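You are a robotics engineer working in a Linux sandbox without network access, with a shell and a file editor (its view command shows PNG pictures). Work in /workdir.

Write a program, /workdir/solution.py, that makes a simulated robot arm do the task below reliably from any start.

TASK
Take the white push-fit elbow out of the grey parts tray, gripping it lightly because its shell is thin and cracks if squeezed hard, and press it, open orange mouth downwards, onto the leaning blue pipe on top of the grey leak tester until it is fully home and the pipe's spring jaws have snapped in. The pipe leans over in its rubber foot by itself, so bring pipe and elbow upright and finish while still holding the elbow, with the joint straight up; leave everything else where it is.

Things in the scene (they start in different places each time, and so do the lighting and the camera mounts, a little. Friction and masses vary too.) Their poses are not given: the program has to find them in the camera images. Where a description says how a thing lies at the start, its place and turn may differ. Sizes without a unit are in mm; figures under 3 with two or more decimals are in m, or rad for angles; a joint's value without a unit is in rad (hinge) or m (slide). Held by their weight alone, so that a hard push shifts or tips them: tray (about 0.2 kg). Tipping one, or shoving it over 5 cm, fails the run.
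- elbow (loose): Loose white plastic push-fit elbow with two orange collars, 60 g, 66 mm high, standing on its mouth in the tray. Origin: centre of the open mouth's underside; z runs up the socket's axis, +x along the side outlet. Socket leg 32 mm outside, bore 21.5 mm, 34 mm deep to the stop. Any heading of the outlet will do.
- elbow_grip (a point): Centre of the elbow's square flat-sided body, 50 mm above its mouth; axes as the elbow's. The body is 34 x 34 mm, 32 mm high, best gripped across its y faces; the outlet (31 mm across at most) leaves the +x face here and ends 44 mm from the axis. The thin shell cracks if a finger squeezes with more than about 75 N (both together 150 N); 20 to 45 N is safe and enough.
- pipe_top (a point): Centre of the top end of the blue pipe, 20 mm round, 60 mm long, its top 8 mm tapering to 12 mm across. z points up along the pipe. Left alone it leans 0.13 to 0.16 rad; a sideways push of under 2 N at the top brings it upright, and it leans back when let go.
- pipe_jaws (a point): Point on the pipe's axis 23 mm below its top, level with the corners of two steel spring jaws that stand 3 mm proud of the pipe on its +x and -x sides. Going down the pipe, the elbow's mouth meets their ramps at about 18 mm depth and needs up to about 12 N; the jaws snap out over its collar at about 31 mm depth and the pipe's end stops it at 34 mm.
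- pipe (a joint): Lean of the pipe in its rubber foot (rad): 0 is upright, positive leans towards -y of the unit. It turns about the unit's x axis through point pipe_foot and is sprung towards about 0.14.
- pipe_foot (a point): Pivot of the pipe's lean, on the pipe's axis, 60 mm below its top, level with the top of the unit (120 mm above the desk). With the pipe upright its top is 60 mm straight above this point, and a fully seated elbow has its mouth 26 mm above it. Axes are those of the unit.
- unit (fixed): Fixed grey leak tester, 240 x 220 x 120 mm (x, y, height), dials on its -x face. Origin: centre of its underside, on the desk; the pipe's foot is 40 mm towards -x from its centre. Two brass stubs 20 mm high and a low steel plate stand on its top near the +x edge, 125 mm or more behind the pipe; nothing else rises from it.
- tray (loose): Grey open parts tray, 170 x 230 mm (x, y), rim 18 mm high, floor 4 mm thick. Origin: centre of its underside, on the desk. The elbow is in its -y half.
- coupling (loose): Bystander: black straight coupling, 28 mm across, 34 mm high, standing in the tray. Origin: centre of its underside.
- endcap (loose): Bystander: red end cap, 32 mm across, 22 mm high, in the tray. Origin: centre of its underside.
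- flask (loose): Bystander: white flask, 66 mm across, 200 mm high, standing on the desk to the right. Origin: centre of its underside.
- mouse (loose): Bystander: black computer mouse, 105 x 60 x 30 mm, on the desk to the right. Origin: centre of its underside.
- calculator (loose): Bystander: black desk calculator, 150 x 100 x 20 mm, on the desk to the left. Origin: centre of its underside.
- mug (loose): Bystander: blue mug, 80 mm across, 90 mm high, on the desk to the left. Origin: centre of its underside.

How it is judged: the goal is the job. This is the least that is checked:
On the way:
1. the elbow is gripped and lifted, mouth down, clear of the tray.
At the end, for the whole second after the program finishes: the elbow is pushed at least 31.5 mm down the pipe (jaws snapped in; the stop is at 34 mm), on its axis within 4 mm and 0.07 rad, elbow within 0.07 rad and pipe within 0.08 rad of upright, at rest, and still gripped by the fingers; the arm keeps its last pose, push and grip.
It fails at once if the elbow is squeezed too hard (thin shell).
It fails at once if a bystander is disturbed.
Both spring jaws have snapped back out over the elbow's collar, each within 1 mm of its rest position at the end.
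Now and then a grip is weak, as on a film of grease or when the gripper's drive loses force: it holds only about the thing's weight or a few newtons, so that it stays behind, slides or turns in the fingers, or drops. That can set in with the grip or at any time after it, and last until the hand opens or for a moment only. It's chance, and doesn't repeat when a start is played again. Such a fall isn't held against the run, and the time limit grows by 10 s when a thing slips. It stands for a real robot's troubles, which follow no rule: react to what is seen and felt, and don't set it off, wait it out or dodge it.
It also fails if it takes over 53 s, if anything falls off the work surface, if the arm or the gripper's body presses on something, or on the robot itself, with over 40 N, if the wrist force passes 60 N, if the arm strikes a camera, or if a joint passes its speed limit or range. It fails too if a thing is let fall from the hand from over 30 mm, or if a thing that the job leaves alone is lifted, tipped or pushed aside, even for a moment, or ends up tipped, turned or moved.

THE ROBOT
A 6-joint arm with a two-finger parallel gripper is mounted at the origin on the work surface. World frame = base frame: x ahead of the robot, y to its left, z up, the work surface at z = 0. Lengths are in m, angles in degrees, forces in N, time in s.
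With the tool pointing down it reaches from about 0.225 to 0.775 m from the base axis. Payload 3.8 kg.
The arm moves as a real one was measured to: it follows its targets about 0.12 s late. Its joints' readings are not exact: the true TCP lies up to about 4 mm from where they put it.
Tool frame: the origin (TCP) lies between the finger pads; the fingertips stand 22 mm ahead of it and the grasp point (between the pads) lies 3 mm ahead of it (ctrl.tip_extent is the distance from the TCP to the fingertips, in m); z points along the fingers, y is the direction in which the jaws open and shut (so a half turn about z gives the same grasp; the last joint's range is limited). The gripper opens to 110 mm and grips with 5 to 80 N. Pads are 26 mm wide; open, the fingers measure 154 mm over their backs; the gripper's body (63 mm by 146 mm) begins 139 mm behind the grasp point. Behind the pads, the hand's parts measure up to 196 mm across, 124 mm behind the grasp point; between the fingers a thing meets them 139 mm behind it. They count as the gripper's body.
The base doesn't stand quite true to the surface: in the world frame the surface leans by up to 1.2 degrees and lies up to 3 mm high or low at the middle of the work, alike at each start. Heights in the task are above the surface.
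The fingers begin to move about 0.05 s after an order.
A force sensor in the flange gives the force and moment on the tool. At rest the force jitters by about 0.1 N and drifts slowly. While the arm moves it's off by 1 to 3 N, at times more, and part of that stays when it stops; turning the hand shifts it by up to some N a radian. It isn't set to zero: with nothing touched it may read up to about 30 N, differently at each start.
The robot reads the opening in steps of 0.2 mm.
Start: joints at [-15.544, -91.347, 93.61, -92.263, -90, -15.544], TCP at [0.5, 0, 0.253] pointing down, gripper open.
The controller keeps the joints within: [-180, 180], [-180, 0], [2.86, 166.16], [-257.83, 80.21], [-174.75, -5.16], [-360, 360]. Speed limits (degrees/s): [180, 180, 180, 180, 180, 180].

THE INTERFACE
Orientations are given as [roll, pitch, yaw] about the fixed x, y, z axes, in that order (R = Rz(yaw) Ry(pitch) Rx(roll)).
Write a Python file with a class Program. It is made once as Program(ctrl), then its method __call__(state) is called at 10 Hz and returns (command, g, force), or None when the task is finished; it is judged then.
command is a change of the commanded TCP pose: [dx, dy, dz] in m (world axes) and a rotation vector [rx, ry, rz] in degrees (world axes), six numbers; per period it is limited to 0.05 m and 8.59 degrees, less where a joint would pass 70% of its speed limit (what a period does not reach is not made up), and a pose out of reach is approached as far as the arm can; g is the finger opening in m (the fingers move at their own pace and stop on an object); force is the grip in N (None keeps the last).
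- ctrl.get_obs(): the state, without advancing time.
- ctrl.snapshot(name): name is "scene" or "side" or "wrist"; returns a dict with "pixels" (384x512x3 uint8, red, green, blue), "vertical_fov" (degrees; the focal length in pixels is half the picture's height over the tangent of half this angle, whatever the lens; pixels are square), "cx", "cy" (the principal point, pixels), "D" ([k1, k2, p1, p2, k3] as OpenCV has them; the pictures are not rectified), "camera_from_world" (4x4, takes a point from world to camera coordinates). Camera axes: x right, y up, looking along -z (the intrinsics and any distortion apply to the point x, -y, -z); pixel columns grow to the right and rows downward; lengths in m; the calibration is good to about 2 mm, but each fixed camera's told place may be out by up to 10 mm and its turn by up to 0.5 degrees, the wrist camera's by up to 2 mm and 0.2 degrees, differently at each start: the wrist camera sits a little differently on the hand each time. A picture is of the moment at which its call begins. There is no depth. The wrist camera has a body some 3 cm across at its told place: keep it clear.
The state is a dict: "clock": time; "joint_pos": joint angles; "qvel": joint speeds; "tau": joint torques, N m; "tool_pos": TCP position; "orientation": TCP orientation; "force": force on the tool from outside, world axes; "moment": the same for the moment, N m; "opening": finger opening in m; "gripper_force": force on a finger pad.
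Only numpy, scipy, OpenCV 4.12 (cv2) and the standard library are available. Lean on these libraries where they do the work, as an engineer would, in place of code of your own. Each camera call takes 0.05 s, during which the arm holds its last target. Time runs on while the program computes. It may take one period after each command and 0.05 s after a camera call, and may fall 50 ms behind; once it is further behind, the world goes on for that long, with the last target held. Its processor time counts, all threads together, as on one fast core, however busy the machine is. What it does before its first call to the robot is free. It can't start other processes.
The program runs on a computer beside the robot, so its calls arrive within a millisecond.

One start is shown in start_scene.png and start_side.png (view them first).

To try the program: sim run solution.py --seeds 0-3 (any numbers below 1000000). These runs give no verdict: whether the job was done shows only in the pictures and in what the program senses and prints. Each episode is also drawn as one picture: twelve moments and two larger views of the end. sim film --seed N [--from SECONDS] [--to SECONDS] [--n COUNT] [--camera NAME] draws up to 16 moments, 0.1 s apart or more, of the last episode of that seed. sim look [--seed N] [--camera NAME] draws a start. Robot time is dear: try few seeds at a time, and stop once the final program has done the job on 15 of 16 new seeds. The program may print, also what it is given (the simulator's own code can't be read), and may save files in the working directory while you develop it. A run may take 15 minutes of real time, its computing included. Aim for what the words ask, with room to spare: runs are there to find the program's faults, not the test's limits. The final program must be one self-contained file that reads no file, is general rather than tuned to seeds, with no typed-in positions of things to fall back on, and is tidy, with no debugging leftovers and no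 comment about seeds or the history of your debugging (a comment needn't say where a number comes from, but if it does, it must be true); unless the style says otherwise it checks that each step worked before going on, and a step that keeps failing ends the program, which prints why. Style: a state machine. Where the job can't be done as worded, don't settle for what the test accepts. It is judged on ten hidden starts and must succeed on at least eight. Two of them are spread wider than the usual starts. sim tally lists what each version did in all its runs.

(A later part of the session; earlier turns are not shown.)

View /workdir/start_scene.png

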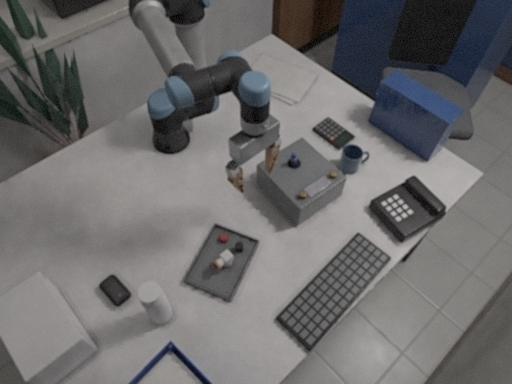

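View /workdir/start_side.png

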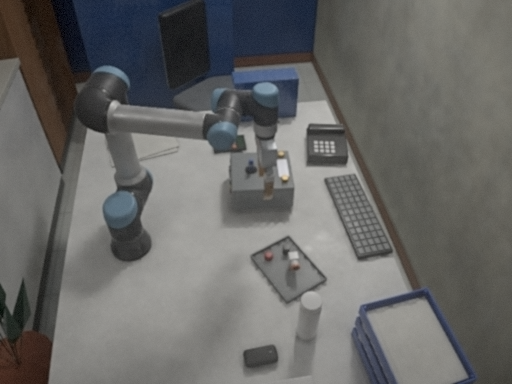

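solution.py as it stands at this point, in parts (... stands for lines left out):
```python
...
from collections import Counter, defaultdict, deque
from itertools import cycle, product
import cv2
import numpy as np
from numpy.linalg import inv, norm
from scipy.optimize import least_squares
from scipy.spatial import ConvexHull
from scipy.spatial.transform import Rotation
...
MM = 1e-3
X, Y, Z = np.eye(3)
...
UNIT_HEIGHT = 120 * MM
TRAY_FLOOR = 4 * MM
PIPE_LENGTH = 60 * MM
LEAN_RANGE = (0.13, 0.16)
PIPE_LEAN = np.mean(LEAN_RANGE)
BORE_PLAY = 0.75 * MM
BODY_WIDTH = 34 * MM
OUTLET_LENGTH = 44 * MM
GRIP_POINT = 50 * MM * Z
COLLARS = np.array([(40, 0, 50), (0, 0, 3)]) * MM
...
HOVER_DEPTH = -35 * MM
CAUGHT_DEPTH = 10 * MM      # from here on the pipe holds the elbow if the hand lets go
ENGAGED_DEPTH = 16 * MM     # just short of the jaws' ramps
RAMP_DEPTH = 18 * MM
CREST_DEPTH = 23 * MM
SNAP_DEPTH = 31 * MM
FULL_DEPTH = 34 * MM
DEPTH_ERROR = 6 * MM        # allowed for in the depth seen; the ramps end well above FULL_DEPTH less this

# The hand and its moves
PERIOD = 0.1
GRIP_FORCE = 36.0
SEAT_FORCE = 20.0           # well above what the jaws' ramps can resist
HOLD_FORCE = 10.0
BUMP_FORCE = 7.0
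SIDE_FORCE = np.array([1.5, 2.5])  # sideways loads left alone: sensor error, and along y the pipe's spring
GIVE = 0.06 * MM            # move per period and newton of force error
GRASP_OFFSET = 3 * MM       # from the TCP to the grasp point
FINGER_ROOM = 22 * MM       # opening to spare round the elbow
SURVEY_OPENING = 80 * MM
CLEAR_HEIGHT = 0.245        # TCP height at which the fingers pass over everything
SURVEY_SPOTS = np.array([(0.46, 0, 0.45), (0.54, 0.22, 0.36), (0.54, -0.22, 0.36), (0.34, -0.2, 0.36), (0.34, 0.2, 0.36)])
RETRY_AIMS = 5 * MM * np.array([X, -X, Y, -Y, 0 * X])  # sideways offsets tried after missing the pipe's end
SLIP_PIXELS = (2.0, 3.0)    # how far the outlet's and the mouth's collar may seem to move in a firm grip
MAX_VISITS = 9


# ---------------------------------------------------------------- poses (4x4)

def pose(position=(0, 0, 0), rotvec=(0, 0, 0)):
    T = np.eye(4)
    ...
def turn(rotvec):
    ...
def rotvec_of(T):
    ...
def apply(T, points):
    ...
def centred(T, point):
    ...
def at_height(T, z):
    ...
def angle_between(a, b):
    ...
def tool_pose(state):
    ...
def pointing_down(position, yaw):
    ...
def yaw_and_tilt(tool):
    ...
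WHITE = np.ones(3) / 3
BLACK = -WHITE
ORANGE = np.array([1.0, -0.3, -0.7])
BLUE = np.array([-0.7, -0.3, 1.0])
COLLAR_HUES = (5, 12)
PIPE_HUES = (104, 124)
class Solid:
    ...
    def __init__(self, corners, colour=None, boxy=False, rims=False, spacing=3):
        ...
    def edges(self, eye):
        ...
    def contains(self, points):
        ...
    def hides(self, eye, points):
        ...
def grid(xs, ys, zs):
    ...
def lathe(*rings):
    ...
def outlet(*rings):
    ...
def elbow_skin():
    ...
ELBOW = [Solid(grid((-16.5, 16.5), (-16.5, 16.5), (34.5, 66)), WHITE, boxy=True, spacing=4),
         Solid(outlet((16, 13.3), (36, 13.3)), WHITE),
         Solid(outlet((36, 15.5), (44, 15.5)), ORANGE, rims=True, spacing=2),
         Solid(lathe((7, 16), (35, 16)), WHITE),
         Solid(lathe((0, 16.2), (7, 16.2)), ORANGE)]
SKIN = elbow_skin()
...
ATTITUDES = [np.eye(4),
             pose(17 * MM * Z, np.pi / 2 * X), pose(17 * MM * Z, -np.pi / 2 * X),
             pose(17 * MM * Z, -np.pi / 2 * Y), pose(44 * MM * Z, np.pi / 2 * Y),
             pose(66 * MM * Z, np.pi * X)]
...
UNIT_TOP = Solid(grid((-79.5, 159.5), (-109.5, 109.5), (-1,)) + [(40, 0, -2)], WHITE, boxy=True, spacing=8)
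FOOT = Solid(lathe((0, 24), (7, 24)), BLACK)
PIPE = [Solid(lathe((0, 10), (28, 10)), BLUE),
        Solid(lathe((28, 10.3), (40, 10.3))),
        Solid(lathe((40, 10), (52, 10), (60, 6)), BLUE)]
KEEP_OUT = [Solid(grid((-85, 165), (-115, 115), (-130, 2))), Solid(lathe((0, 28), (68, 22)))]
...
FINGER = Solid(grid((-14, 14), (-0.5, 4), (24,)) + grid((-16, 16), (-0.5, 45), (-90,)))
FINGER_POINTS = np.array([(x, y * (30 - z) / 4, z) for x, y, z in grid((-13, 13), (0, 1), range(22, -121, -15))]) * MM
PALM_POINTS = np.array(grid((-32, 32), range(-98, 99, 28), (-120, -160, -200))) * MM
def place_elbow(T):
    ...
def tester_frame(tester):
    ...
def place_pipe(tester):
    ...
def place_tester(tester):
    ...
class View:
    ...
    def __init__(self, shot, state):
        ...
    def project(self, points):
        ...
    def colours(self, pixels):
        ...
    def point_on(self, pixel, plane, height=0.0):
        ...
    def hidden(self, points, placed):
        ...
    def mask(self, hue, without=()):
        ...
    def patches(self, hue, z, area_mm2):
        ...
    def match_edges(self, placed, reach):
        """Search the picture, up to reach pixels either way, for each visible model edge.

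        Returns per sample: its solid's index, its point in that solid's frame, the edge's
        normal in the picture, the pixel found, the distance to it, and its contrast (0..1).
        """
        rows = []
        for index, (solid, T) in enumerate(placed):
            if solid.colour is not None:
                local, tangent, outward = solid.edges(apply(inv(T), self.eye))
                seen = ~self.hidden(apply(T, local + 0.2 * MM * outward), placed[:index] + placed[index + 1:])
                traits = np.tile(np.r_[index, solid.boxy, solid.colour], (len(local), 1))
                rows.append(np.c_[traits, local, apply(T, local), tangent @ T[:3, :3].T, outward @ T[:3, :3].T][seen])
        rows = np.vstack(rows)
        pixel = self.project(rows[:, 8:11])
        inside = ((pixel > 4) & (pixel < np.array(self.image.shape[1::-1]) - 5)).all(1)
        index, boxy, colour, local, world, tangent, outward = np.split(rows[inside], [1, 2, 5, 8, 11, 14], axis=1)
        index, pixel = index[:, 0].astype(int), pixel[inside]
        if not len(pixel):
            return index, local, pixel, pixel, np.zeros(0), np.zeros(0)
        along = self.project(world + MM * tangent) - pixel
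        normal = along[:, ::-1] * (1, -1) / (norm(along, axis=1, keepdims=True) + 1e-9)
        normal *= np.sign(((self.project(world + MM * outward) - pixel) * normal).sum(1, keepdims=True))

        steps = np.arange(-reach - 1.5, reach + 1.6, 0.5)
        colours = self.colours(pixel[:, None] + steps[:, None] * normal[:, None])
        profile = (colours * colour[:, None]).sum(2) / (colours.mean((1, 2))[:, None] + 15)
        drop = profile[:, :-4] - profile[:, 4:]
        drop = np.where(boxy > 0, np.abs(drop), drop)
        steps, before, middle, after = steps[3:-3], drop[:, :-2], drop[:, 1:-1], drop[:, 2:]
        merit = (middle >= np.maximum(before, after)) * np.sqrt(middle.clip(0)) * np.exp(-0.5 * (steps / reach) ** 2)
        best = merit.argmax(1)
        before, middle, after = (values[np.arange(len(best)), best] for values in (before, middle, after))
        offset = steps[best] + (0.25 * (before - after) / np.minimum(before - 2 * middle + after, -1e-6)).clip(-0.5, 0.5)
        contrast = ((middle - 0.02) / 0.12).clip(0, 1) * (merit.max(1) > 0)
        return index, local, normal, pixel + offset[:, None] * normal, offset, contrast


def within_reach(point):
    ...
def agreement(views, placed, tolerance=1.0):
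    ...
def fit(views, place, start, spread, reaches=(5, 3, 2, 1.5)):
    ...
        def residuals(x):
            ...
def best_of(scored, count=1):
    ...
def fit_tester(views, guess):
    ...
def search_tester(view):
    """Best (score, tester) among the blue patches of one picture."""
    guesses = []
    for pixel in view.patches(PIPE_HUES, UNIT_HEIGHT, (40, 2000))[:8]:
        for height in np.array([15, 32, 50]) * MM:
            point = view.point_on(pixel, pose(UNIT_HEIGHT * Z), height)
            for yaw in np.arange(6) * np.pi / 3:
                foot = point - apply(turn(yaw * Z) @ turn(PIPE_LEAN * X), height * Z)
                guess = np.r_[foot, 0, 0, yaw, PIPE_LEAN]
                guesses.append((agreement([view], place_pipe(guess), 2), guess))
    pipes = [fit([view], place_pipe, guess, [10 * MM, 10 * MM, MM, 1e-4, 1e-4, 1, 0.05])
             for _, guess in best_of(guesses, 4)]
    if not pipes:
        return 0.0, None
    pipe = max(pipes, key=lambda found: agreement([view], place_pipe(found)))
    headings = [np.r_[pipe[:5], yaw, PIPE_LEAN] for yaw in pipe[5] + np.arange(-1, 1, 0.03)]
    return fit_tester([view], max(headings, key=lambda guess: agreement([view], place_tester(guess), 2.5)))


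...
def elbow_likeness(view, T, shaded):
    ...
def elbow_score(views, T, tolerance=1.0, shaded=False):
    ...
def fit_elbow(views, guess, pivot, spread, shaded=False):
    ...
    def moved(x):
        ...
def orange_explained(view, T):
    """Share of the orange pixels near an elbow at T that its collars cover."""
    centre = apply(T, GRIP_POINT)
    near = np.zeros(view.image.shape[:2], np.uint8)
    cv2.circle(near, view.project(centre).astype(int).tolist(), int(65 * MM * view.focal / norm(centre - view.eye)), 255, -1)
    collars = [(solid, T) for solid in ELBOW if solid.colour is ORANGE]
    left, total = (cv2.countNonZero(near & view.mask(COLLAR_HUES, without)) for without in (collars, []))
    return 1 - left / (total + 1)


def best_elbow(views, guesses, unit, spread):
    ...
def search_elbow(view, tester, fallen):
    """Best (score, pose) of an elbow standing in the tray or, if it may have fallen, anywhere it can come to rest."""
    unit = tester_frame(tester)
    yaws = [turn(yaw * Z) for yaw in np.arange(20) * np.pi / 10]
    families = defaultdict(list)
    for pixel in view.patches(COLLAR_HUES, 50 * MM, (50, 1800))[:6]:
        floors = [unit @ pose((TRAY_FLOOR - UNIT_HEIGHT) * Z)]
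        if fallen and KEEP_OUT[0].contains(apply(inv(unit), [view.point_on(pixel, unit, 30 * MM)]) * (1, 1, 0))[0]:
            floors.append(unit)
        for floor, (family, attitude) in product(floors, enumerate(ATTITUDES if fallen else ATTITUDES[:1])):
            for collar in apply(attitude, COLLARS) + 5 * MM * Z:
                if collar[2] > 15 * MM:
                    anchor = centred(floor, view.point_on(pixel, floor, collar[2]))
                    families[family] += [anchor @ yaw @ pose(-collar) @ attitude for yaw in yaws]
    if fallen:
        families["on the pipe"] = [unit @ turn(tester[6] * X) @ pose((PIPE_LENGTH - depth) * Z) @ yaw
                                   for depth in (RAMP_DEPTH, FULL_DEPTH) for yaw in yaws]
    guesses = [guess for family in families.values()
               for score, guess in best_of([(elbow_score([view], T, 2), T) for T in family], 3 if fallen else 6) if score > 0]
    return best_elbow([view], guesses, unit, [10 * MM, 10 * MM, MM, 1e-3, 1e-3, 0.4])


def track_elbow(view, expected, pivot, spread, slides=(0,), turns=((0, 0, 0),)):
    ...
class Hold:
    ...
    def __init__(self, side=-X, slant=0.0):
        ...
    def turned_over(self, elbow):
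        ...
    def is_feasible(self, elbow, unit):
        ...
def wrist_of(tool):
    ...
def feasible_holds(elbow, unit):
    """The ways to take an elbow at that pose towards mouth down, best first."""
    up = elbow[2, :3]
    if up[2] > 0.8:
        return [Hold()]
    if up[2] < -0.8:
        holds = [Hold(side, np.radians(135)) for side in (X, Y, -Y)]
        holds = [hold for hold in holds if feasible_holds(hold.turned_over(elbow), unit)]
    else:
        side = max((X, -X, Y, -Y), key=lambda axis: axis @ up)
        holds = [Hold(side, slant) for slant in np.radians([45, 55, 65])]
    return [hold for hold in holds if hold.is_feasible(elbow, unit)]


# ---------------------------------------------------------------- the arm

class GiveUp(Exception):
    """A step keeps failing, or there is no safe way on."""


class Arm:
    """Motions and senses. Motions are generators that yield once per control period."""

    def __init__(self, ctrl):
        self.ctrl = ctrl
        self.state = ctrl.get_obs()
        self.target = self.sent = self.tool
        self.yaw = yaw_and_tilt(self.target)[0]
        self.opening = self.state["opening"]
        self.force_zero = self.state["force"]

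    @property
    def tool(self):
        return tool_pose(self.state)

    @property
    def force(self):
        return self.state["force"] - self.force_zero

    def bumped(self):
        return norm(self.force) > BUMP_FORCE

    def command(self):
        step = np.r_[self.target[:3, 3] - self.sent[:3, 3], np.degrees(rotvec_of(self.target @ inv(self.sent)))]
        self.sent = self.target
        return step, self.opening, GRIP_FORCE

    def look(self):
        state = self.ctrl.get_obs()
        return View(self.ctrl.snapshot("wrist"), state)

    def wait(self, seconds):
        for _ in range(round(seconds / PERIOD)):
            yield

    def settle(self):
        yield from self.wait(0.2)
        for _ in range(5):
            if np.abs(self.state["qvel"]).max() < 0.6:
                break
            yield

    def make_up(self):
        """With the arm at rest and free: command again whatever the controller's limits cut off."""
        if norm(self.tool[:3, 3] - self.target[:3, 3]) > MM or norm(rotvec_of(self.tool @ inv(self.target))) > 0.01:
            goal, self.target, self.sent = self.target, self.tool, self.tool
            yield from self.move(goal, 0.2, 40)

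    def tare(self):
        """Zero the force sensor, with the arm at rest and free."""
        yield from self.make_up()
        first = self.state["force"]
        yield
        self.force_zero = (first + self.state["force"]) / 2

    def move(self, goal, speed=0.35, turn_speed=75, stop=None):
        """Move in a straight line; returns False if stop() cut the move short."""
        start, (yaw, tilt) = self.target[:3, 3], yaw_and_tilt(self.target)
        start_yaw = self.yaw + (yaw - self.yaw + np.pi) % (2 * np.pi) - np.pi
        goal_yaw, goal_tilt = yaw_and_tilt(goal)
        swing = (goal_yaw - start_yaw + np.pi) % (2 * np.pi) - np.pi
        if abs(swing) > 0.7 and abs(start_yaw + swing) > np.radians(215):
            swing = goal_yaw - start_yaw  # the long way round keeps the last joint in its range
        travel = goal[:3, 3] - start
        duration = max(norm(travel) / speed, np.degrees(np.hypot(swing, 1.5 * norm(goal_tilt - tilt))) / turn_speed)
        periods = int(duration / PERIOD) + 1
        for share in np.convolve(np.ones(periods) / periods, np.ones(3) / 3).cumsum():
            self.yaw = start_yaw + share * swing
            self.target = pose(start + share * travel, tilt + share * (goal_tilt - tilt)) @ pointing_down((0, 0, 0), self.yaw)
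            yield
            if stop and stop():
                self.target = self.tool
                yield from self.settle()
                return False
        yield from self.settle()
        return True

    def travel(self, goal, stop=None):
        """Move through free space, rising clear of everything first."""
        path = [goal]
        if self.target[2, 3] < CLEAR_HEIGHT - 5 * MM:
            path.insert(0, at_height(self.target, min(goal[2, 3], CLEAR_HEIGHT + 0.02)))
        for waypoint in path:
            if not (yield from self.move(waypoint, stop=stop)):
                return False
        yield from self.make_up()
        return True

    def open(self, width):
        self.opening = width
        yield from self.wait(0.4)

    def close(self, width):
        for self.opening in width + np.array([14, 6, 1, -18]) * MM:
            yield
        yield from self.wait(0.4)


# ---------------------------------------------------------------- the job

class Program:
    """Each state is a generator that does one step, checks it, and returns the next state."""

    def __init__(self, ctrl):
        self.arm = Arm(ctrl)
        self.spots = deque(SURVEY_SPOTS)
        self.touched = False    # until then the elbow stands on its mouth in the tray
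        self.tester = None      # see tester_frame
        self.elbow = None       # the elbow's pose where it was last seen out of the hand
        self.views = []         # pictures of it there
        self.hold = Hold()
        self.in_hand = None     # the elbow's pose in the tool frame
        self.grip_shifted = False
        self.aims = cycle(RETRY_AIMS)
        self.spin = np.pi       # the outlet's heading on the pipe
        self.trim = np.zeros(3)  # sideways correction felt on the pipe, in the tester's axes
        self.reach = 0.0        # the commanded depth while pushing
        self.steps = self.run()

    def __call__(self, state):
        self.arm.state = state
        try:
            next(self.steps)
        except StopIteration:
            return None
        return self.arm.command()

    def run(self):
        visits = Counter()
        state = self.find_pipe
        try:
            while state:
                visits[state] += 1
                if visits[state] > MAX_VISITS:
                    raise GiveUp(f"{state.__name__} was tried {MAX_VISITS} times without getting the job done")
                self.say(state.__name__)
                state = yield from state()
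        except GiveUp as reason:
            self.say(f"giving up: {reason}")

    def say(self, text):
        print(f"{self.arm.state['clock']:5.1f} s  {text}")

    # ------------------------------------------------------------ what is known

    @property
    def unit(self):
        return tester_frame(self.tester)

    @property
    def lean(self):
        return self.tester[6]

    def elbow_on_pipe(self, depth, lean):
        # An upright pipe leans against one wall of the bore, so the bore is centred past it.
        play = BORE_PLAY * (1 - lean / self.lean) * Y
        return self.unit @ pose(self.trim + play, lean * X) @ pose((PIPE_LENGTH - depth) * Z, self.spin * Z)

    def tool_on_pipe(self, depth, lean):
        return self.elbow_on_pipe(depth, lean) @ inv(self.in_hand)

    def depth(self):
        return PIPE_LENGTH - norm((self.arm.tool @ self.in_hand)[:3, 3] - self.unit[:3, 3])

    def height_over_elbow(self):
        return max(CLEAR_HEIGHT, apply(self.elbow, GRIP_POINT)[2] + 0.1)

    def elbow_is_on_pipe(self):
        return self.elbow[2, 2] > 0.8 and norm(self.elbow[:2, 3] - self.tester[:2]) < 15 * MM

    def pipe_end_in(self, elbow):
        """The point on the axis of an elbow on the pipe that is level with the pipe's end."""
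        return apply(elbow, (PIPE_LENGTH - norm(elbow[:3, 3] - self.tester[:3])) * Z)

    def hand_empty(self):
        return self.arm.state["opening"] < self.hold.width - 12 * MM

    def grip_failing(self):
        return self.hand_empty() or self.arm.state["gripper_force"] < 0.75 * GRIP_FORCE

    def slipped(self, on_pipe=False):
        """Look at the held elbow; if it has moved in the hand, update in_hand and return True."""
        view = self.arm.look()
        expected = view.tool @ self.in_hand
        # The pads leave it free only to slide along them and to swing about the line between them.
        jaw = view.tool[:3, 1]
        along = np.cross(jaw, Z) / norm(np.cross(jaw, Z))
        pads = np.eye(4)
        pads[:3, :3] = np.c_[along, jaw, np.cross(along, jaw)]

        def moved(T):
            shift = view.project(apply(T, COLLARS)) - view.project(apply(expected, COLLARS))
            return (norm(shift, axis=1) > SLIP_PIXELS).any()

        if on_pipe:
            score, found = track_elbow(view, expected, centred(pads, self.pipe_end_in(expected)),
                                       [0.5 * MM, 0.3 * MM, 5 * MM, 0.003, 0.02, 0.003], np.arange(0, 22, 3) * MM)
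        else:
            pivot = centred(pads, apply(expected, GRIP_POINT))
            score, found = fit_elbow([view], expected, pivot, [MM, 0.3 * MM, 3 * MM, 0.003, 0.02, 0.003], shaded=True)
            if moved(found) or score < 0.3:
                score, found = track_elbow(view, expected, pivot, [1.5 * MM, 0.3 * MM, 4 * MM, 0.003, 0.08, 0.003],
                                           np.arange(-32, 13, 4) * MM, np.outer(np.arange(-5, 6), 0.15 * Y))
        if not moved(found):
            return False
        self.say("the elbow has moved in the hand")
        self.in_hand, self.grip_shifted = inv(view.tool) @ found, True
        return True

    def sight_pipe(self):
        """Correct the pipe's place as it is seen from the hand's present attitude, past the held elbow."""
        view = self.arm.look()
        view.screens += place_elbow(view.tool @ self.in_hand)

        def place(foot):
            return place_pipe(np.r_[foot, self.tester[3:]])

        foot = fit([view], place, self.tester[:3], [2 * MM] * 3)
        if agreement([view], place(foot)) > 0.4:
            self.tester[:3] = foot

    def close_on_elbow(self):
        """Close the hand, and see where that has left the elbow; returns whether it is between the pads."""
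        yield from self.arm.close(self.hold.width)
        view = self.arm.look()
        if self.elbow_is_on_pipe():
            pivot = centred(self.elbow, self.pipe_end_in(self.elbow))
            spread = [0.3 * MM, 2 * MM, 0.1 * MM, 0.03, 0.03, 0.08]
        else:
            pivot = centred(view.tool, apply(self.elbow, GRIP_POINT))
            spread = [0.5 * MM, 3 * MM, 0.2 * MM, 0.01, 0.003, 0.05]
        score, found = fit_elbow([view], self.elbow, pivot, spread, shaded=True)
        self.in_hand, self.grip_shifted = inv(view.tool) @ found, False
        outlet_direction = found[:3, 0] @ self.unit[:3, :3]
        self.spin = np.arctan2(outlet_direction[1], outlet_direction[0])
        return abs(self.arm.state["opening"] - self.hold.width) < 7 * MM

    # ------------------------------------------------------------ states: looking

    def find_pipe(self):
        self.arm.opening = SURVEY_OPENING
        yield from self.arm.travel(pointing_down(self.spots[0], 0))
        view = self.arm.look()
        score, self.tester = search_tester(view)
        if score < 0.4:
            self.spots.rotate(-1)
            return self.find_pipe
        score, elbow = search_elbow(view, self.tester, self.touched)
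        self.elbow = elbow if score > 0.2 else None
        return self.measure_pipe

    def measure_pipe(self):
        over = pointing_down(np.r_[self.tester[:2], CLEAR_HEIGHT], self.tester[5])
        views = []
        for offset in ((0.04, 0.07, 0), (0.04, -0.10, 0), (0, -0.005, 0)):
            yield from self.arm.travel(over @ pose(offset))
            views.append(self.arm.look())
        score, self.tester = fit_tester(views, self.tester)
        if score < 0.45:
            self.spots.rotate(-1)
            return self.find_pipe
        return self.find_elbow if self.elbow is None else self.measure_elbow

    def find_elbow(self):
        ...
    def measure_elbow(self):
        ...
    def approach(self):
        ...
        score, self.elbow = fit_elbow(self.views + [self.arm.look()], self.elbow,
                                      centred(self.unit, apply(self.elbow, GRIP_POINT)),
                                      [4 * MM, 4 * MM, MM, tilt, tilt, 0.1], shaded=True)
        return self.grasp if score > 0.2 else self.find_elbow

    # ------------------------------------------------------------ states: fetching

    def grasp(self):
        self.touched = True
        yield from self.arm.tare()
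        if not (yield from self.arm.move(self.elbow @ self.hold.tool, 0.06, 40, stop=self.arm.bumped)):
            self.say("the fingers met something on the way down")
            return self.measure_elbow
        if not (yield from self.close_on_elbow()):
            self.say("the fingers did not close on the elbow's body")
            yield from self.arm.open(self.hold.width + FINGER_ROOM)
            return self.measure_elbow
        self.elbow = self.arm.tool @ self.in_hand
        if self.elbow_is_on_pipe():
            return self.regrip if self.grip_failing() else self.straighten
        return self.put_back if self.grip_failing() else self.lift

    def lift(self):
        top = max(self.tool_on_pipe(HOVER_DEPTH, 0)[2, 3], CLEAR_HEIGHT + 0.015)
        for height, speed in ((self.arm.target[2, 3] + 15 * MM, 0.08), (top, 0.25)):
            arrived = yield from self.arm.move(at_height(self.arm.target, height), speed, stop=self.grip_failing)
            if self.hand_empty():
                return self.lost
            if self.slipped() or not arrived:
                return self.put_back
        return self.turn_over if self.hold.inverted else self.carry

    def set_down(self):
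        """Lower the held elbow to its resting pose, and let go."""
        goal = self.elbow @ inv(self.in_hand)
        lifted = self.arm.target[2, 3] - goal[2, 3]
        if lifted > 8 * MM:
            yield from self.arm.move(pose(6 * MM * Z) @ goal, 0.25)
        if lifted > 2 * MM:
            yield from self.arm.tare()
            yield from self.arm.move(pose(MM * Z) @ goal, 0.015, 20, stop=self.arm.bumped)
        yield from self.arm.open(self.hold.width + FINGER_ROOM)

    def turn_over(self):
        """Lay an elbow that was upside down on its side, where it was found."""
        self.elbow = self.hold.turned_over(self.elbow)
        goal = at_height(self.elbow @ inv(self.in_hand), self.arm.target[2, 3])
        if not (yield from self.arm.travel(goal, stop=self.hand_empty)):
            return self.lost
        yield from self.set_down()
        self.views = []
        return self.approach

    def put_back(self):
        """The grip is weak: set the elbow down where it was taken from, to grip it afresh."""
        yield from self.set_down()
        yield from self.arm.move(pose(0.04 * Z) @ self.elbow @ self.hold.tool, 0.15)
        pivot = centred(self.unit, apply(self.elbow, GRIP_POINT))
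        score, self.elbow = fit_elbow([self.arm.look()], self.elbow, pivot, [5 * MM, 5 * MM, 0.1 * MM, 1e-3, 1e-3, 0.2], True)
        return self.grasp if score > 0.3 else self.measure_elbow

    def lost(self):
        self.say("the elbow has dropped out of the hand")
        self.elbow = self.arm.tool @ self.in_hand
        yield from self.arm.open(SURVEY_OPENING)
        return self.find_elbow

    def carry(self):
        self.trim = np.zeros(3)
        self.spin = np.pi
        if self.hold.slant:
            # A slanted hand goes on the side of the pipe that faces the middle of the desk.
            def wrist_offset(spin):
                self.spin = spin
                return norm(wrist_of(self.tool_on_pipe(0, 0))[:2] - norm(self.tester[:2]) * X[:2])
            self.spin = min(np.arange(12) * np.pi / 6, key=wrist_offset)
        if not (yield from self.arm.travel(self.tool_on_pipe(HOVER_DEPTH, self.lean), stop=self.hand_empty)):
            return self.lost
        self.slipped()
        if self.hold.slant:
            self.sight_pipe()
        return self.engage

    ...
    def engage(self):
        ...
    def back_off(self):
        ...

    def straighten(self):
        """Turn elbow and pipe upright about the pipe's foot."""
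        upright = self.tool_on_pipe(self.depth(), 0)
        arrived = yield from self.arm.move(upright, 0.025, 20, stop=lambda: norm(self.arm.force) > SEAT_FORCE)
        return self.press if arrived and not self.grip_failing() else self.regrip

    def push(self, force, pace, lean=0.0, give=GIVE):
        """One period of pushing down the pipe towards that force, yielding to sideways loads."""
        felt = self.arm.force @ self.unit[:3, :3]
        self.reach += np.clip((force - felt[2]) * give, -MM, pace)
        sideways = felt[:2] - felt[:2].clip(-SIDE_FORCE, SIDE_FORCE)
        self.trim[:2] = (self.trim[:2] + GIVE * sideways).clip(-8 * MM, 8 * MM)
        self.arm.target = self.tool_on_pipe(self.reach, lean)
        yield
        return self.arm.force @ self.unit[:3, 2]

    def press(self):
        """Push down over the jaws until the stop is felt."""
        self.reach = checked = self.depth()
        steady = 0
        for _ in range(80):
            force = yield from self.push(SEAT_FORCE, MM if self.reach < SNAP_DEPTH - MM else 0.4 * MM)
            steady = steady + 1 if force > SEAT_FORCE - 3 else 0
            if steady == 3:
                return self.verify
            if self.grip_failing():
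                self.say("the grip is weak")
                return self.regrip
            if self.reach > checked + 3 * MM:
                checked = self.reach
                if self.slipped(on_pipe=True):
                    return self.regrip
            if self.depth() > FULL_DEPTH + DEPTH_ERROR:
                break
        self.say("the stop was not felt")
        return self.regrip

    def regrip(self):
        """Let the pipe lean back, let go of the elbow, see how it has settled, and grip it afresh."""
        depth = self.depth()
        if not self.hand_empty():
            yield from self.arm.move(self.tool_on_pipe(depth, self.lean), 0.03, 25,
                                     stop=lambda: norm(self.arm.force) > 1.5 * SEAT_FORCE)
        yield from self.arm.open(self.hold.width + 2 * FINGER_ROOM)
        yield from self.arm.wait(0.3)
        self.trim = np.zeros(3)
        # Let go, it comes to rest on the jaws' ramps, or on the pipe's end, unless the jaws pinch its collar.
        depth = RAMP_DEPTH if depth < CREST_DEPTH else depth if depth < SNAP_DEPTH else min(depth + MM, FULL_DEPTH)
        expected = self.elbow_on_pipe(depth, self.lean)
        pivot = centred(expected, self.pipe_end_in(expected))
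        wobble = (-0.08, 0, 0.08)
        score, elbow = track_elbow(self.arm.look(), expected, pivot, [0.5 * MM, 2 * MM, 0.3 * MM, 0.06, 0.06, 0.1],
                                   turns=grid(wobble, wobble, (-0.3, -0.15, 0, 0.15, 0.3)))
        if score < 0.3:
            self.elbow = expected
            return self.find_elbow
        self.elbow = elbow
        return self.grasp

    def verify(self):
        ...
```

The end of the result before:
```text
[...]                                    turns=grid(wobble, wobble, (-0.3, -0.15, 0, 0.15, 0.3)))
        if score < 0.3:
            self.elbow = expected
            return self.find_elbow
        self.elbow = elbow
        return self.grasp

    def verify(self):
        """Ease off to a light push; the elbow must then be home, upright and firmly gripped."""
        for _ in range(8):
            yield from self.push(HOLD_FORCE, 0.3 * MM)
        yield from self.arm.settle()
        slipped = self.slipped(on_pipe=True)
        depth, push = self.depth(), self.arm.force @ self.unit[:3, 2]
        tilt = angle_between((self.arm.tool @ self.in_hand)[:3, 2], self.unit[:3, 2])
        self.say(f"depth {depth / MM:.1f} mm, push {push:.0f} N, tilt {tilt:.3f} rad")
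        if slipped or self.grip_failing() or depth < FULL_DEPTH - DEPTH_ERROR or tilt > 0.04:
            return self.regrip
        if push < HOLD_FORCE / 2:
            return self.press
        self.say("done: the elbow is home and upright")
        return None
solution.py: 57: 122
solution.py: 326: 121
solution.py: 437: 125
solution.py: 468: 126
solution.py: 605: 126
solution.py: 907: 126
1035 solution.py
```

```bash
cd /workdir; python3 - <<'E'
s=open('solution.py').read()
def rep(a,b):
    global s
    assert a in s,a
    s=s.replace(a,b)
rep("# allowed for in the depth seen; the ramps end well above FULL_DEPTH less this","# error allowed in the depth as the camera gives it")
rep("(0.54, -0.22, 0.36), (0.34","(0.54, -0.22, 0.36),\n                         (0.34")
rep("""        for self.opening in width + np.array([14, 6, 1, -18]) * MM:
            yield
""","""        \"\"\"Close in steps, so that the pads meet the shell slowly.\"\"\"
        for gap in (14, 6, 1, -18):
            self.opening = width + gap * MM
            yield
""")
rep("""            self.target = pose(start + share * travel, tilt + share * (goal_tilt - tilt)) @ pointing_down((0, 0, 0), self.yaw)
""","""            tilted = pose(start + share * travel, tilt + share * (goal_tilt - tilt))
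            self.target = tilted @ pointing_down((0, 0, 0), self.yaw)
""")
rep("""        offset = steps[best] + (0.25 * (before - after) / np.minimum(before - 2 * middle + after, -1e-6)).clip(-0.5, 0.5)
""","""        curvature = np.minimum(before - 2 * middle + after, -1e-6)
        offset = steps[best] + (0.25 * (before - after) / curvature).clip(-0.5, 0.5)
""")
rep("""    cv2.circle(near, view.project(centre).astype(int).tolist(), int(65 * MM * view.focal / norm(centre - view.eye)), 255, -1)
""","""    radius = 65 * MM * view.focal / norm(centre - view.eye)
    cv2.circle(near, view.project(centre).astype(int).tolist(), int(radius), 255, -1)
""")
rep("""    guesses = [guess for family in families.values()
               for score, guess in best_of([(elbow_score([view], T, 2), T) for T in family], 3 if fallen else 6) if score > 0]
""","""    guesses = []
    for family in families.values():
        scored = [(elbow_score([view], T, 2), T) for T in family]
        guesses += [T for score, T in best_of(scored, 3 if fallen else 6) if score > 0]
""")
rep("""        score, self.elbow = fit_elbow([self.arm.look()], self.elbow, pivot, [5 * MM, 5 * MM, 0.1 * MM, 1e-3, 1e-3, 0.2], True)
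""","""        spread = [5 * MM, 5 * MM, 0.1 * MM, 1e-3, 1e-3, 0.2]
        score, self.elbow = fit_elbow([self.arm.look()], self.elbow, pivot, spread, shaded=True)
""")
rep("        score, found = fit_elbow([view], self.elbow, pivot, spread, shaded=True)","        _, found = fit_elbow([view], self.elbow, pivot, spread, shaded=True)")
rep("""            score, found = track_elbow(view, expected, centred(pads, self.pipe_end_in(expected)),
                                       [0.5""","""            _, found = track_elbow(view, expected, centred(pads, self.pipe_end_in(expected)),
                                   [0.5""")
rep("""                score, found = track_elbow(view, expected, pivot, [1.5 * MM, 0.3 * MM, 4 * MM, 0.003, 0.08, 0.003],
                                           np""","""                _, found = track_elbow(view, expected, pivot, [1.5 * MM, 0.3 * MM, 4 * MM, 0.003, 0.08, 0.003],
                                       np""")
rep('''    def carry(self):
        self.trim = np.zeros(3)
        self.spin = np.pi
        if self.hold.slant:
            # A slanted hand goes on the side of the pipe that faces the middle of the desk.
            def wrist_offset(spin):
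                self.spin = spin
                return norm(wrist_of(self.tool_on_pipe(0, 0))[:2] - norm(self.tester[:2]) * X[:2])
            self.spin = min(np.arange(12) * np.pi / 6, key=wrist_offset)
''','''    def carry(self):
        """Bring the elbow over the pipe's end, leaning as the pipe does."""
        def wrist_off_middle(spin):
            return norm(wrist_of(self.unit @ turn(spin * Z) @ self.hold.tool)[:2] - norm(self.tester[:2]) * X[:2])

        # A slanted hand goes on the side of the pipe that faces the middle of the desk.
        self.spin = min(np.arange(12) * np.pi / 6, key=wrist_off_middle) if self.hold.slant else np.pi
        self.trim = np.zeros(3)
''')
rep("""            self.elbow = expected
            return self.find_elbow""","""            self.elbow = expected
            yield from self.arm.move(pose(0.06 * Z) @ self.arm.target)
            return self.find_elbow""")
rep("""        depth = RAMP_DEPTH if depth < CREST_DEPTH else depth if depth < SNAP_DEPTH else min(depth + MM, FULL_DEPTH)
""","""        if depth < CREST_DEPTH:
            depth = RAMP_DEPTH
        elif depth > SNAP_DEPTH:
            depth = min(depth + MM, FULL_DEPTH)
""")
rep("    def find_pipe(self):\n",'    def find_pipe(self):\n        """Look over the desk for the pipe, and note the elbow if it shows too."""\n')
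rep("    def measure_pipe(self):\n",'    def measure_pipe(self):\n        """Fix the pipe\'s foot and the tester\'s axes from three close pictures."""\n')
rep("    def grasp(self):\n",'    def grasp(self):\n        """Go down over the elbow, close on it, and check opening and pad force."""\n')
rep("    def lift(self):\n",'    def lift(self):\n        """Lift a little and then all the way, checking each time that the elbow has come along."""\n')
rep("        self.grip_shifted = False\n","        self.grip_shifted = False  # has it moved there since the hand closed?\n")
# helpers that are not states go before the states
def cut(start,end):
    global s
    a=s.index(start); b=s.index(end,a); t=s[a:b]; s=s[:a]+s[b:]; return t
h=cut("    def close_on_elbow(self):","    # ------------------------------------------------------------ states: looking")
h+=cut("    def set_down(self):","    def turn_over")+cut("    def push(self,","    def press(self)")
rep("    # ------------------------------------------------------------ states: looking","    # ------------------------------------------------------------ parts of states\n\n"+h+"    # ------------------------------------------------------------ states: looking")
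open('solution.py','w').write(s)
E
awk 'length>120{print FNR": "length}' solution.py
(cat solution.py wrap.py; cat <<'E'
class Program(Program):
    staged = False
    def approach(s):
        if s.staged:
            r = yield from super().approach(); print('   ', s.elbow[2, :3], s.elbow[:3, 3]); return r
        s.staged = s.touched = True
        for k, hold in enumerate((Hold(X, np.radians(45)), Hold(X, np.radians(135)))):
            s.hold = hold; s.arm.opening = 0.06
            g = s.elbow @ hold.tool
            yield from s.arm.move(at_height(s.arm.target, 0.245 if k == 0 else 0.1))
            yield from s.arm.move(at_height(g, 0.245 if k == 0 else 0.1))
            yield from s.arm.move(g, 0.2)
            yield from s.close_on_elbow()
            yield from s.arm.move(at_height(s.arm.target, 0.14))
            T = hold.turned_over(s.elbow)
            z = (s.unit @ pose((0, 0, -0.12)))
            c = np.array([0.5, -0.02, 0.0]); c[2] = z[2, 3] - z[:2, 2] @ (c[:2] - z[:2, 3]) + 0.018
            if k == 0: T = centred(turn(-np.pi / 2 * Y), np.zeros(3)); T = turn(np.pi / 2 * Z) @ T; T = turn(0.9 * Z) @ T
            s.elbow = pose(c - apply(T, GRIP_POINT)) @ T
            yield from s.arm.move(at_height(s.elbow @ inv(s.in_hand), 0.14))
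            yield from s.set_down()
        s.views = []
        return s.approach
E
) > dev_g.py; sim run dev_g.py --seeds 101
```

```text
seed 101: stopped at 53.00 s: out of time (53.0 s, 0.58 s of it while the program computed)
  peaks (forces smoothed over 0.04 s; joint_speed as a share of its limit): {'wrist_N': 3.08, 'joint_speed': 0.57}
  printed:
      0.0 s  find_pipe
      1.1 s  measure_pipe
      5.0 s  measure_elbow
      9.1 s  approach
     32.2 s  approach
        [ 0.003  0.006 -1.   ] [ 0.501 -0.021  0.069]
     37.0 s  grasp
     39.2 s  lift
     41.4 s  turn_over
     47.2 s  approach
        [-0.012 -1.     0.004] [ 0.45  -0.044  0.019]
     51.6 s  grasp
seed 101 drawn, picture: /workdir/pics/film_29_101.png
1 run
```

```bash
cd /workdir; sim film --seed 101 --from 32 --to 53 --n 12 --camera wrist
```

View /workdir/pics/part_4_101.png

```text
picture: /workdir/pics/part_4_101.png
```

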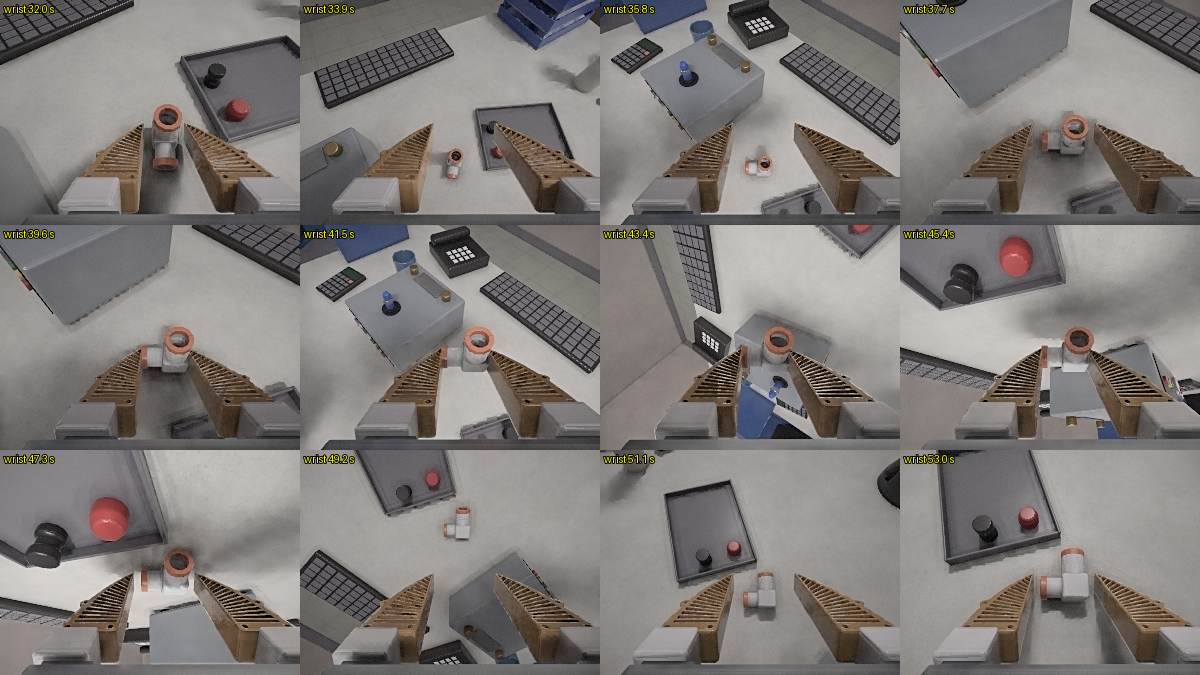

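```bash
cd /workdir; sim run solution.py --seeds 2000-2007 > r1.txt; python3 - <<'E'
import re
t=open('r1.txt').read()
for b in re.split(r'\n(?=seed \d+: )',t):
    L=b.splitlines(); print(L[0],L[1].split(':',2)[-1] if 0 else L[1][L[1].find('{'):]); print('    ',' | '.join(re.sub(r'^\s*([\d.]+) s\s+',r'\1 ',l) for l in L[3:] if l.startswith('    ')))
E
```

```text
seed 2000: ran (27.63 s, 0.78 s of it while the program computed) {'wrist_N': 19.83, 'joint_speed': 0.55}
     0.0 find_pipe | 1.1 measure_pipe | 5.0 measure_elbow | 9.0 approach | 10.9 grasp | 13.2 lift | 15.2 carry | 18.3 engage | 21.1 straighten | 22.2 press | 25.3 verify | 26.3 depth 32.7 mm, push 10 N, tilt 0.003 rad | 26.3 done: the elbow is home and upright
seed 2001: ran (27.84 s, 0.64 s of it while the program computed) {'wrist_N': 20.08, 'joint_speed': 0.34}
     0.0 find_pipe | 1.1 measure_pipe | 5.0 measure_elbow | 9.0 approach | 10.9 grasp | 13.2 lift | 15.2 carry | 18.1 engage | 21.0 straighten | 22.2 press | 25.5 verify | 26.5 depth 33.8 mm, push 10 N, tilt 0.003 rad | 26.5 done: the elbow is home and upright
seed 2002: ran (24.68 s, 0.63 s of it while the program computed) {'wrist_N': 20.26, 'joint_speed': 0.31}
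     0.0 find_pipe | 1.1 measure_pipe | 5.1 measure_elbow | 7.6 approach | 9.5 grasp | 11.8 lift | 13.8 carry | 15.3 engage | 18.1 straighten | 19.3 press | 22.3 verify | 23.3 depth 32.6 mm, push 10 N, tilt 0.002 rad | 23.3 done: the elbow is home and upright
seed 2003: ran (27.97 s, 0.67 s of it while the program computed) {'wrist_N': 20.1, 'joint_speed': 0.54}
     0.0 find_pipe | 1.1 measure_pipe | 4.9 measure_elbow | 8.9 approach | 10.9 grasp | 13.1 lift | 15.1 carry | 18.2 engage | 21.3 straighten | 22.4 press | 25.6 verify | 26.6 depth 33.2 mm, push 10 N, tilt 0.003 rad | 26.6 done: the elbow is home and upright
seed 2004: ran (28.96 s, 0.61 s of it while the program computed) {'wrist_N': 19.86, 'joint_speed': 0.58}
     0.0 find_pipe | 1.1 measure_pipe | 5.0 measure_elbow | 8.1 approach | 10.0 grasp | 12.3 put_back | 13.5 grasp | 15.6 lift | 17.6 carry | 19.5 engage | 22.4 straighten | 23.6 press | 26.6 verify | 27.6 depth 32.6 mm, push 10 N, tilt 0.003 rad | 27.6 done: the elbow is home and upright
seed 2005: ran (26.08 s, 0.68 s of it while the program computed) {'wrist_N': 19.94, 'joint_speed': 0.63}
     0.0 find_pipe | 1.1 measure_pipe | 4.8 measure_elbow | 7.9 approach | 9.9 grasp | 12.1 lift | 14.1 carry | 16.2 engage | 19.1 straighten | 20.3 press | 23.7 verify | 24.7 depth 33.3 mm, push 10 N, tilt 0.003 rad | 24.7 done: the elbow is home and upright
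seed 2006: ran (25.65 s, 0.75 s of it while the program computed) {'wrist_N': 20.02, 'joint_speed': 0.37}
     0.0 find_pipe | 1.1 measure_pipe | 4.8 measure_elbow | 7.8 approach | 9.8 grasp | 12.0 lift | 14.0 carry | 15.8 engage | 18.8 straighten | 19.9 press | 23.3 verify | 24.3 depth 34.1 mm, push 10 N, tilt 0.003 rad | 24.3 done: the elbow is home and upright
seed 2007: ran (26.13 s, 0.58 s of it while the program computed) {'wrist_N': 20.22, 'joint_speed': 0.31}
     0.0 find_pipe | 1.1 measure_pipe | 4.9 measure_elbow | 8.1 approach | 10.1 grasp | 12.3 lift | 14.3 carry | 16.5 engage | 19.4 straighten | 20.5 press | 23.8 verify | 24.8 depth 33.6 mm, push 10 N, tilt 0.003 rad | 24.8 done: the elbow is home and upright
```

```bash
cd /workdir; sim run solution.py --seeds 2008-2015 > r2.txt; python3 - <<'E'
import re,cv2,numpy as np
t=open('r2.txt').read()
for b in re.split(r'\n(?=seed \d+: )',t):
    L=b.splitlines(); print(L[0],L[1][L[1].find('{'):]); print('    ',' | '.join(re.sub(r'^\s*([\d.]+) s\s+',r'\1 ',l) for l in L[3:] if l.startswith('    ')))
fs=re.findall(r'picture: (\S+)',open('r1.txt').read()+t)
ims=[]
for f in fs:
    im=cv2.imread(f); ims.append(np.hstack([cv2.resize(im[850:1070,250:420],(170,220)),cv2.resize(im[800:1090,780:1080],(228,220))]))
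cv2.imwrite('m.png',np.vstack([np.hstack(ims[i:i+4]) for i in range(0,16,4)]))
E
sim tally | tail -8
```

View /workdir/m.png

```text
seed 2008: ran (25.57 s, 0.62 s of it while the program computed) {'wrist_N': 19.85, 'joint_speed': 0.31}
     0.0 find_pipe | 1.1 measure_pipe | 5.2 measure_elbow | 8.1 approach | 10.0 grasp | 12.3 lift | 14.3 carry | 16.2 engage | 19.1 straighten | 20.3 press | 23.2 verify | 24.2 depth 32.3 mm, push 10 N, tilt 0.002 rad | 24.2 done: the elbow is home and upright
seed 2009: ran (26.75 s, 0.65 s of it while the program computed) {'wrist_N': 20.04, 'joint_speed': 0.32}
     0.0 find_pipe | 1.1 measure_pipe | 4.7 measure_elbow | 8.3 approach | 10.2 grasp | 12.5 lift | 14.5 carry | 17.1 engage | 19.9 straighten | 21.1 press | 24.4 verify | 25.4 depth 33.8 mm, push 10 N, tilt 0.003 rad | 25.4 done: the elbow is home and upright
seed 2010: ran (27.6 s, 0.65 s of it while the program computed) {'wrist_N': 19.91, 'joint_speed': 0.49}
     0.0 find_pipe | 1.1 measure_pipe | 4.7 measure_elbow | 8.7 approach | 10.8 grasp | 13.0 lift | 15.0 carry | 17.9 engage | 20.9 straighten | 22.0 press | 25.2 verify | 26.2 depth 33.6 mm, push 11 N, tilt 0.002 rad | 26.2 done: the elbow is home and upright
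seed 2011: ran (27.5 s, 0.7 s of it while the program computed) {'wrist_N': 20.0, 'joint_speed': 0.48}
     0.0 find_pipe | 1.1 measure_pipe | 5.0 find_elbow | 6.9 measure_elbow | 9.5 approach | 11.4 grasp | 13.7 lift | 15.7 carry | 17.6 engage | 20.6 straighten | 21.9 press | 25.1 verify | 26.1 depth 33.2 mm, push 10 N, tilt 0.002 rad | 26.1 done: the elbow is home and upright
seed 2012: ran (25.41 s, 0.66 s of it while the program computed) {'wrist_N': 19.91, 'joint_speed': 0.3}
     0.0 find_pipe | 1.1 measure_pipe | 4.8 measure_elbow | 7.8 approach | 9.8 grasp | 12.0 lift | 14.0 carry | 15.9 engage | 18.9 straighten | 20.0 press | 23.1 verify | 24.1 depth 32.7 mm, push 10 N, tilt 0.003 rad | 24.1 done: the elbow is home and upright
seed 2013: ran (25.4 s, 0.65 s of it while the program computed) {'wrist_N': 19.15, 'joint_speed': 0.31}
     0.0 find_pipe | 1.1 measure_pipe | 4.9 measure_elbow | 7.7 approach | 9.8 grasp | 12.1 lift | 14.1 carry | 15.9 engage | 19.0 straighten | 20.1 press | 23.1 verify | 24.1 depth 31.6 mm, push 10 N, tilt 0.003 rad | 24.1 done: the elbow is home and upright
seed 2014: ran (30.06 s, 0.66 s of it while the program computed) {'wrist_N': 19.07, 'joint_speed': 0.39}
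     0.0 find_pipe | 1.1 measure_pipe | 4.7 measure_elbow | 8.2 approach | 10.2 grasp | 12.4 put_back | 13.7 grasp | 15.7 lift | 17.7 carry | 20.1 engage | 23.2 straighten | 24.3 press | 27.7 verify | 28.7 depth 34.0 mm, push 10 N, tilt 0.003 rad | 28.7 done: the elbow is home and upright
seed 2015: ran (28.23 s, 0.63 s of it while the program computed) {'wrist_N': 20.21, 'joint_speed': 0.55}
     0.0 find_pipe | 1.1 measure_pipe | 4.9 measure_elbow | 9.0 approach | 10.9 grasp | 13.2 lift | 15.2 carry | 18.3 engage | 21.2 straighten | 22.5 press | 25.9 verify | 26.9 depth 33.6 mm, push 10 N, tilt 0.003 rad | 26.9 done: the elbow is home and upright
version 12, dev_d.py: 1 runs, on seeds 16; peak wrist force 20 N, highest fall 0 mm, largest shift of a thing to be left alone 0 mm
version 13, dev_e.py: 1 runs, on seeds 109; peak wrist force 22 N, highest fall 9 mm, largest shift of a thing to be left alone 0 mm
version 14, dev_a.py: 1 runs, on seeds 13; peak wrist force 21 N, highest fall 44 mm, largest shift of a thing to be left alone 0 mm
version 15, dev_e.py: 1 runs, on seeds 110; peak wrist force 15 N, highest fall 6 mm, largest shift of a thing to be left alone 0 mm
version 16, dev_e.py: 1 runs, on seeds 110; peak wrist force 20 N, highest fall 4 mm, largest shift of a thing to be left alone 0 mm
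version 17, dev_f.py: 1 runs, on seeds 103; peak wrist force 20 N, highest fall 0 mm, largest shift of a thing to be left alone 0 mm
version 18, dev_g.py: 1 runs, on seeds 101; peak wrist force 3 N, highest fall 0 mm, largest shift of a thing to be left alone 0 mm
version 19, solution.py as it stands: 16 runs, on seeds 2000-2015; peak wrist force 20 N, highest fall 0 mm, largest shift of a thing to be left alone 0 mm
```

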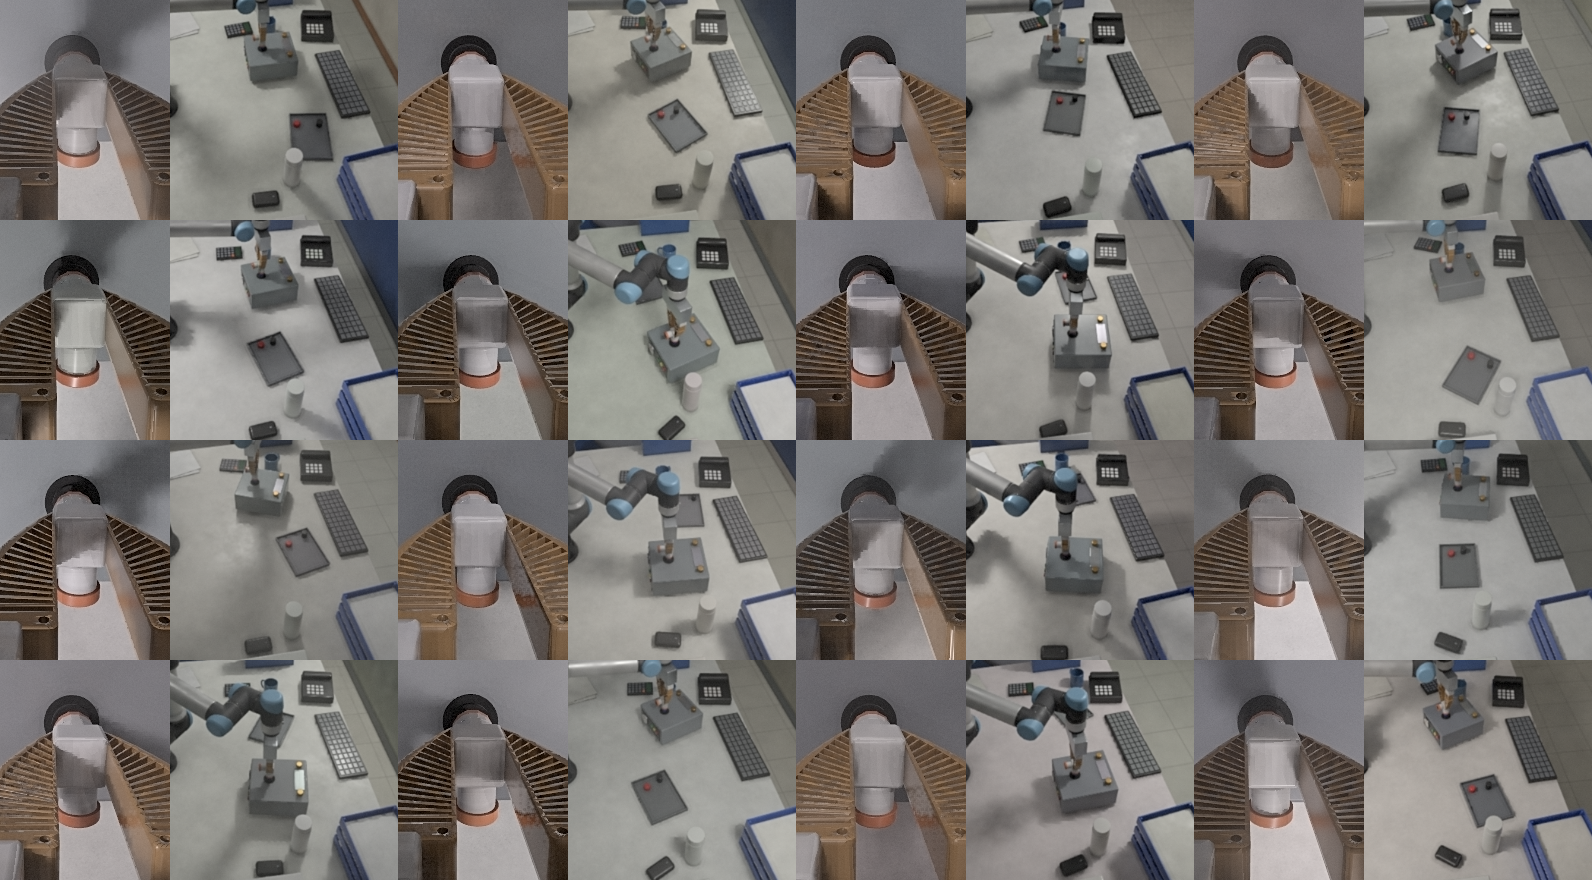

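```bash
cd /workdir; sim tally; grep -nEi "dbg|seed|pickle|import os|[^._]open\(" solution.py; mkdir -p dev && mv t*.py dev*.py inj*.py wrap.py vis.py ctl.py dbg.py mont.py probe.py solution_dbg.py r?.txt l.txt m.png data dev/; rm -rf __pycache__; ls
```

```text
versions 1-7: 18 runs
version 8, dev_b.py: 1 runs, on seeds 14; peak wrist force 21 N, highest fall 154 mm, largest shift of a thing to be left alone 0 mm
version 9, dev_c.py: 1 runs, on seeds 15; peak wrist force 20 N, highest fall 0 mm, largest shift of a thing to be left alone 0 mm
version 10, dev_d.py: 1 runs, on seeds 16; peak wrist force 7 N, highest fall 0 mm, largest shift of a thing to be left alone 0 mm
version 11, dev_a.py: 1 runs, on seeds 13; peak wrist force 6 N, highest fall 70 mm, largest shift of a thing to be left alone 0 mm
version 12, dev_d.py: 1 runs, on seeds 16; peak wrist force 20 N, highest fall 0 mm, largest shift of a thing to be left alone 0 mm
version 13, dev_e.py: 1 runs, on seeds 109; peak wrist force 22 N, highest fall 9 mm, largest shift of a thing to be left alone 0 mm
version 14, dev_a.py: 1 runs, on seeds 13; peak wrist force 21 N, highest fall 44 mm, largest shift of a thing to be left alone 0 mm
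version 15, dev_e.py: 1 runs, on seeds 110; peak wrist force 15 N, highest fall 6 mm, largest shift of a thing to be left alone 0 mm
version 16, dev_e.py: 1 runs, on seeds 110; peak wrist force 20 N, highest fall 4 mm, largest shift of a thing to be left alone 0 mm
version 17, dev_f.py: 1 runs, on seeds 103; peak wrist force 20 N, highest fall 0 mm, largest shift of a thing to be left alone 0 mm
version 18, dev_g.py: 1 runs, on seeds 101; peak wrist force 3 N, highest fall 0 mm, largest shift of a thing to be left alone 0 mm
version 19, solution.py as it stands: 16 runs, on seeds 2000-2015; peak wrist force 20 N, highest fall 0 mm, largest shift of a thing to be left alone 0 mm
631:    def open(self, width):
dev
pics
solution.py
start_scene.png
start_side.png
```

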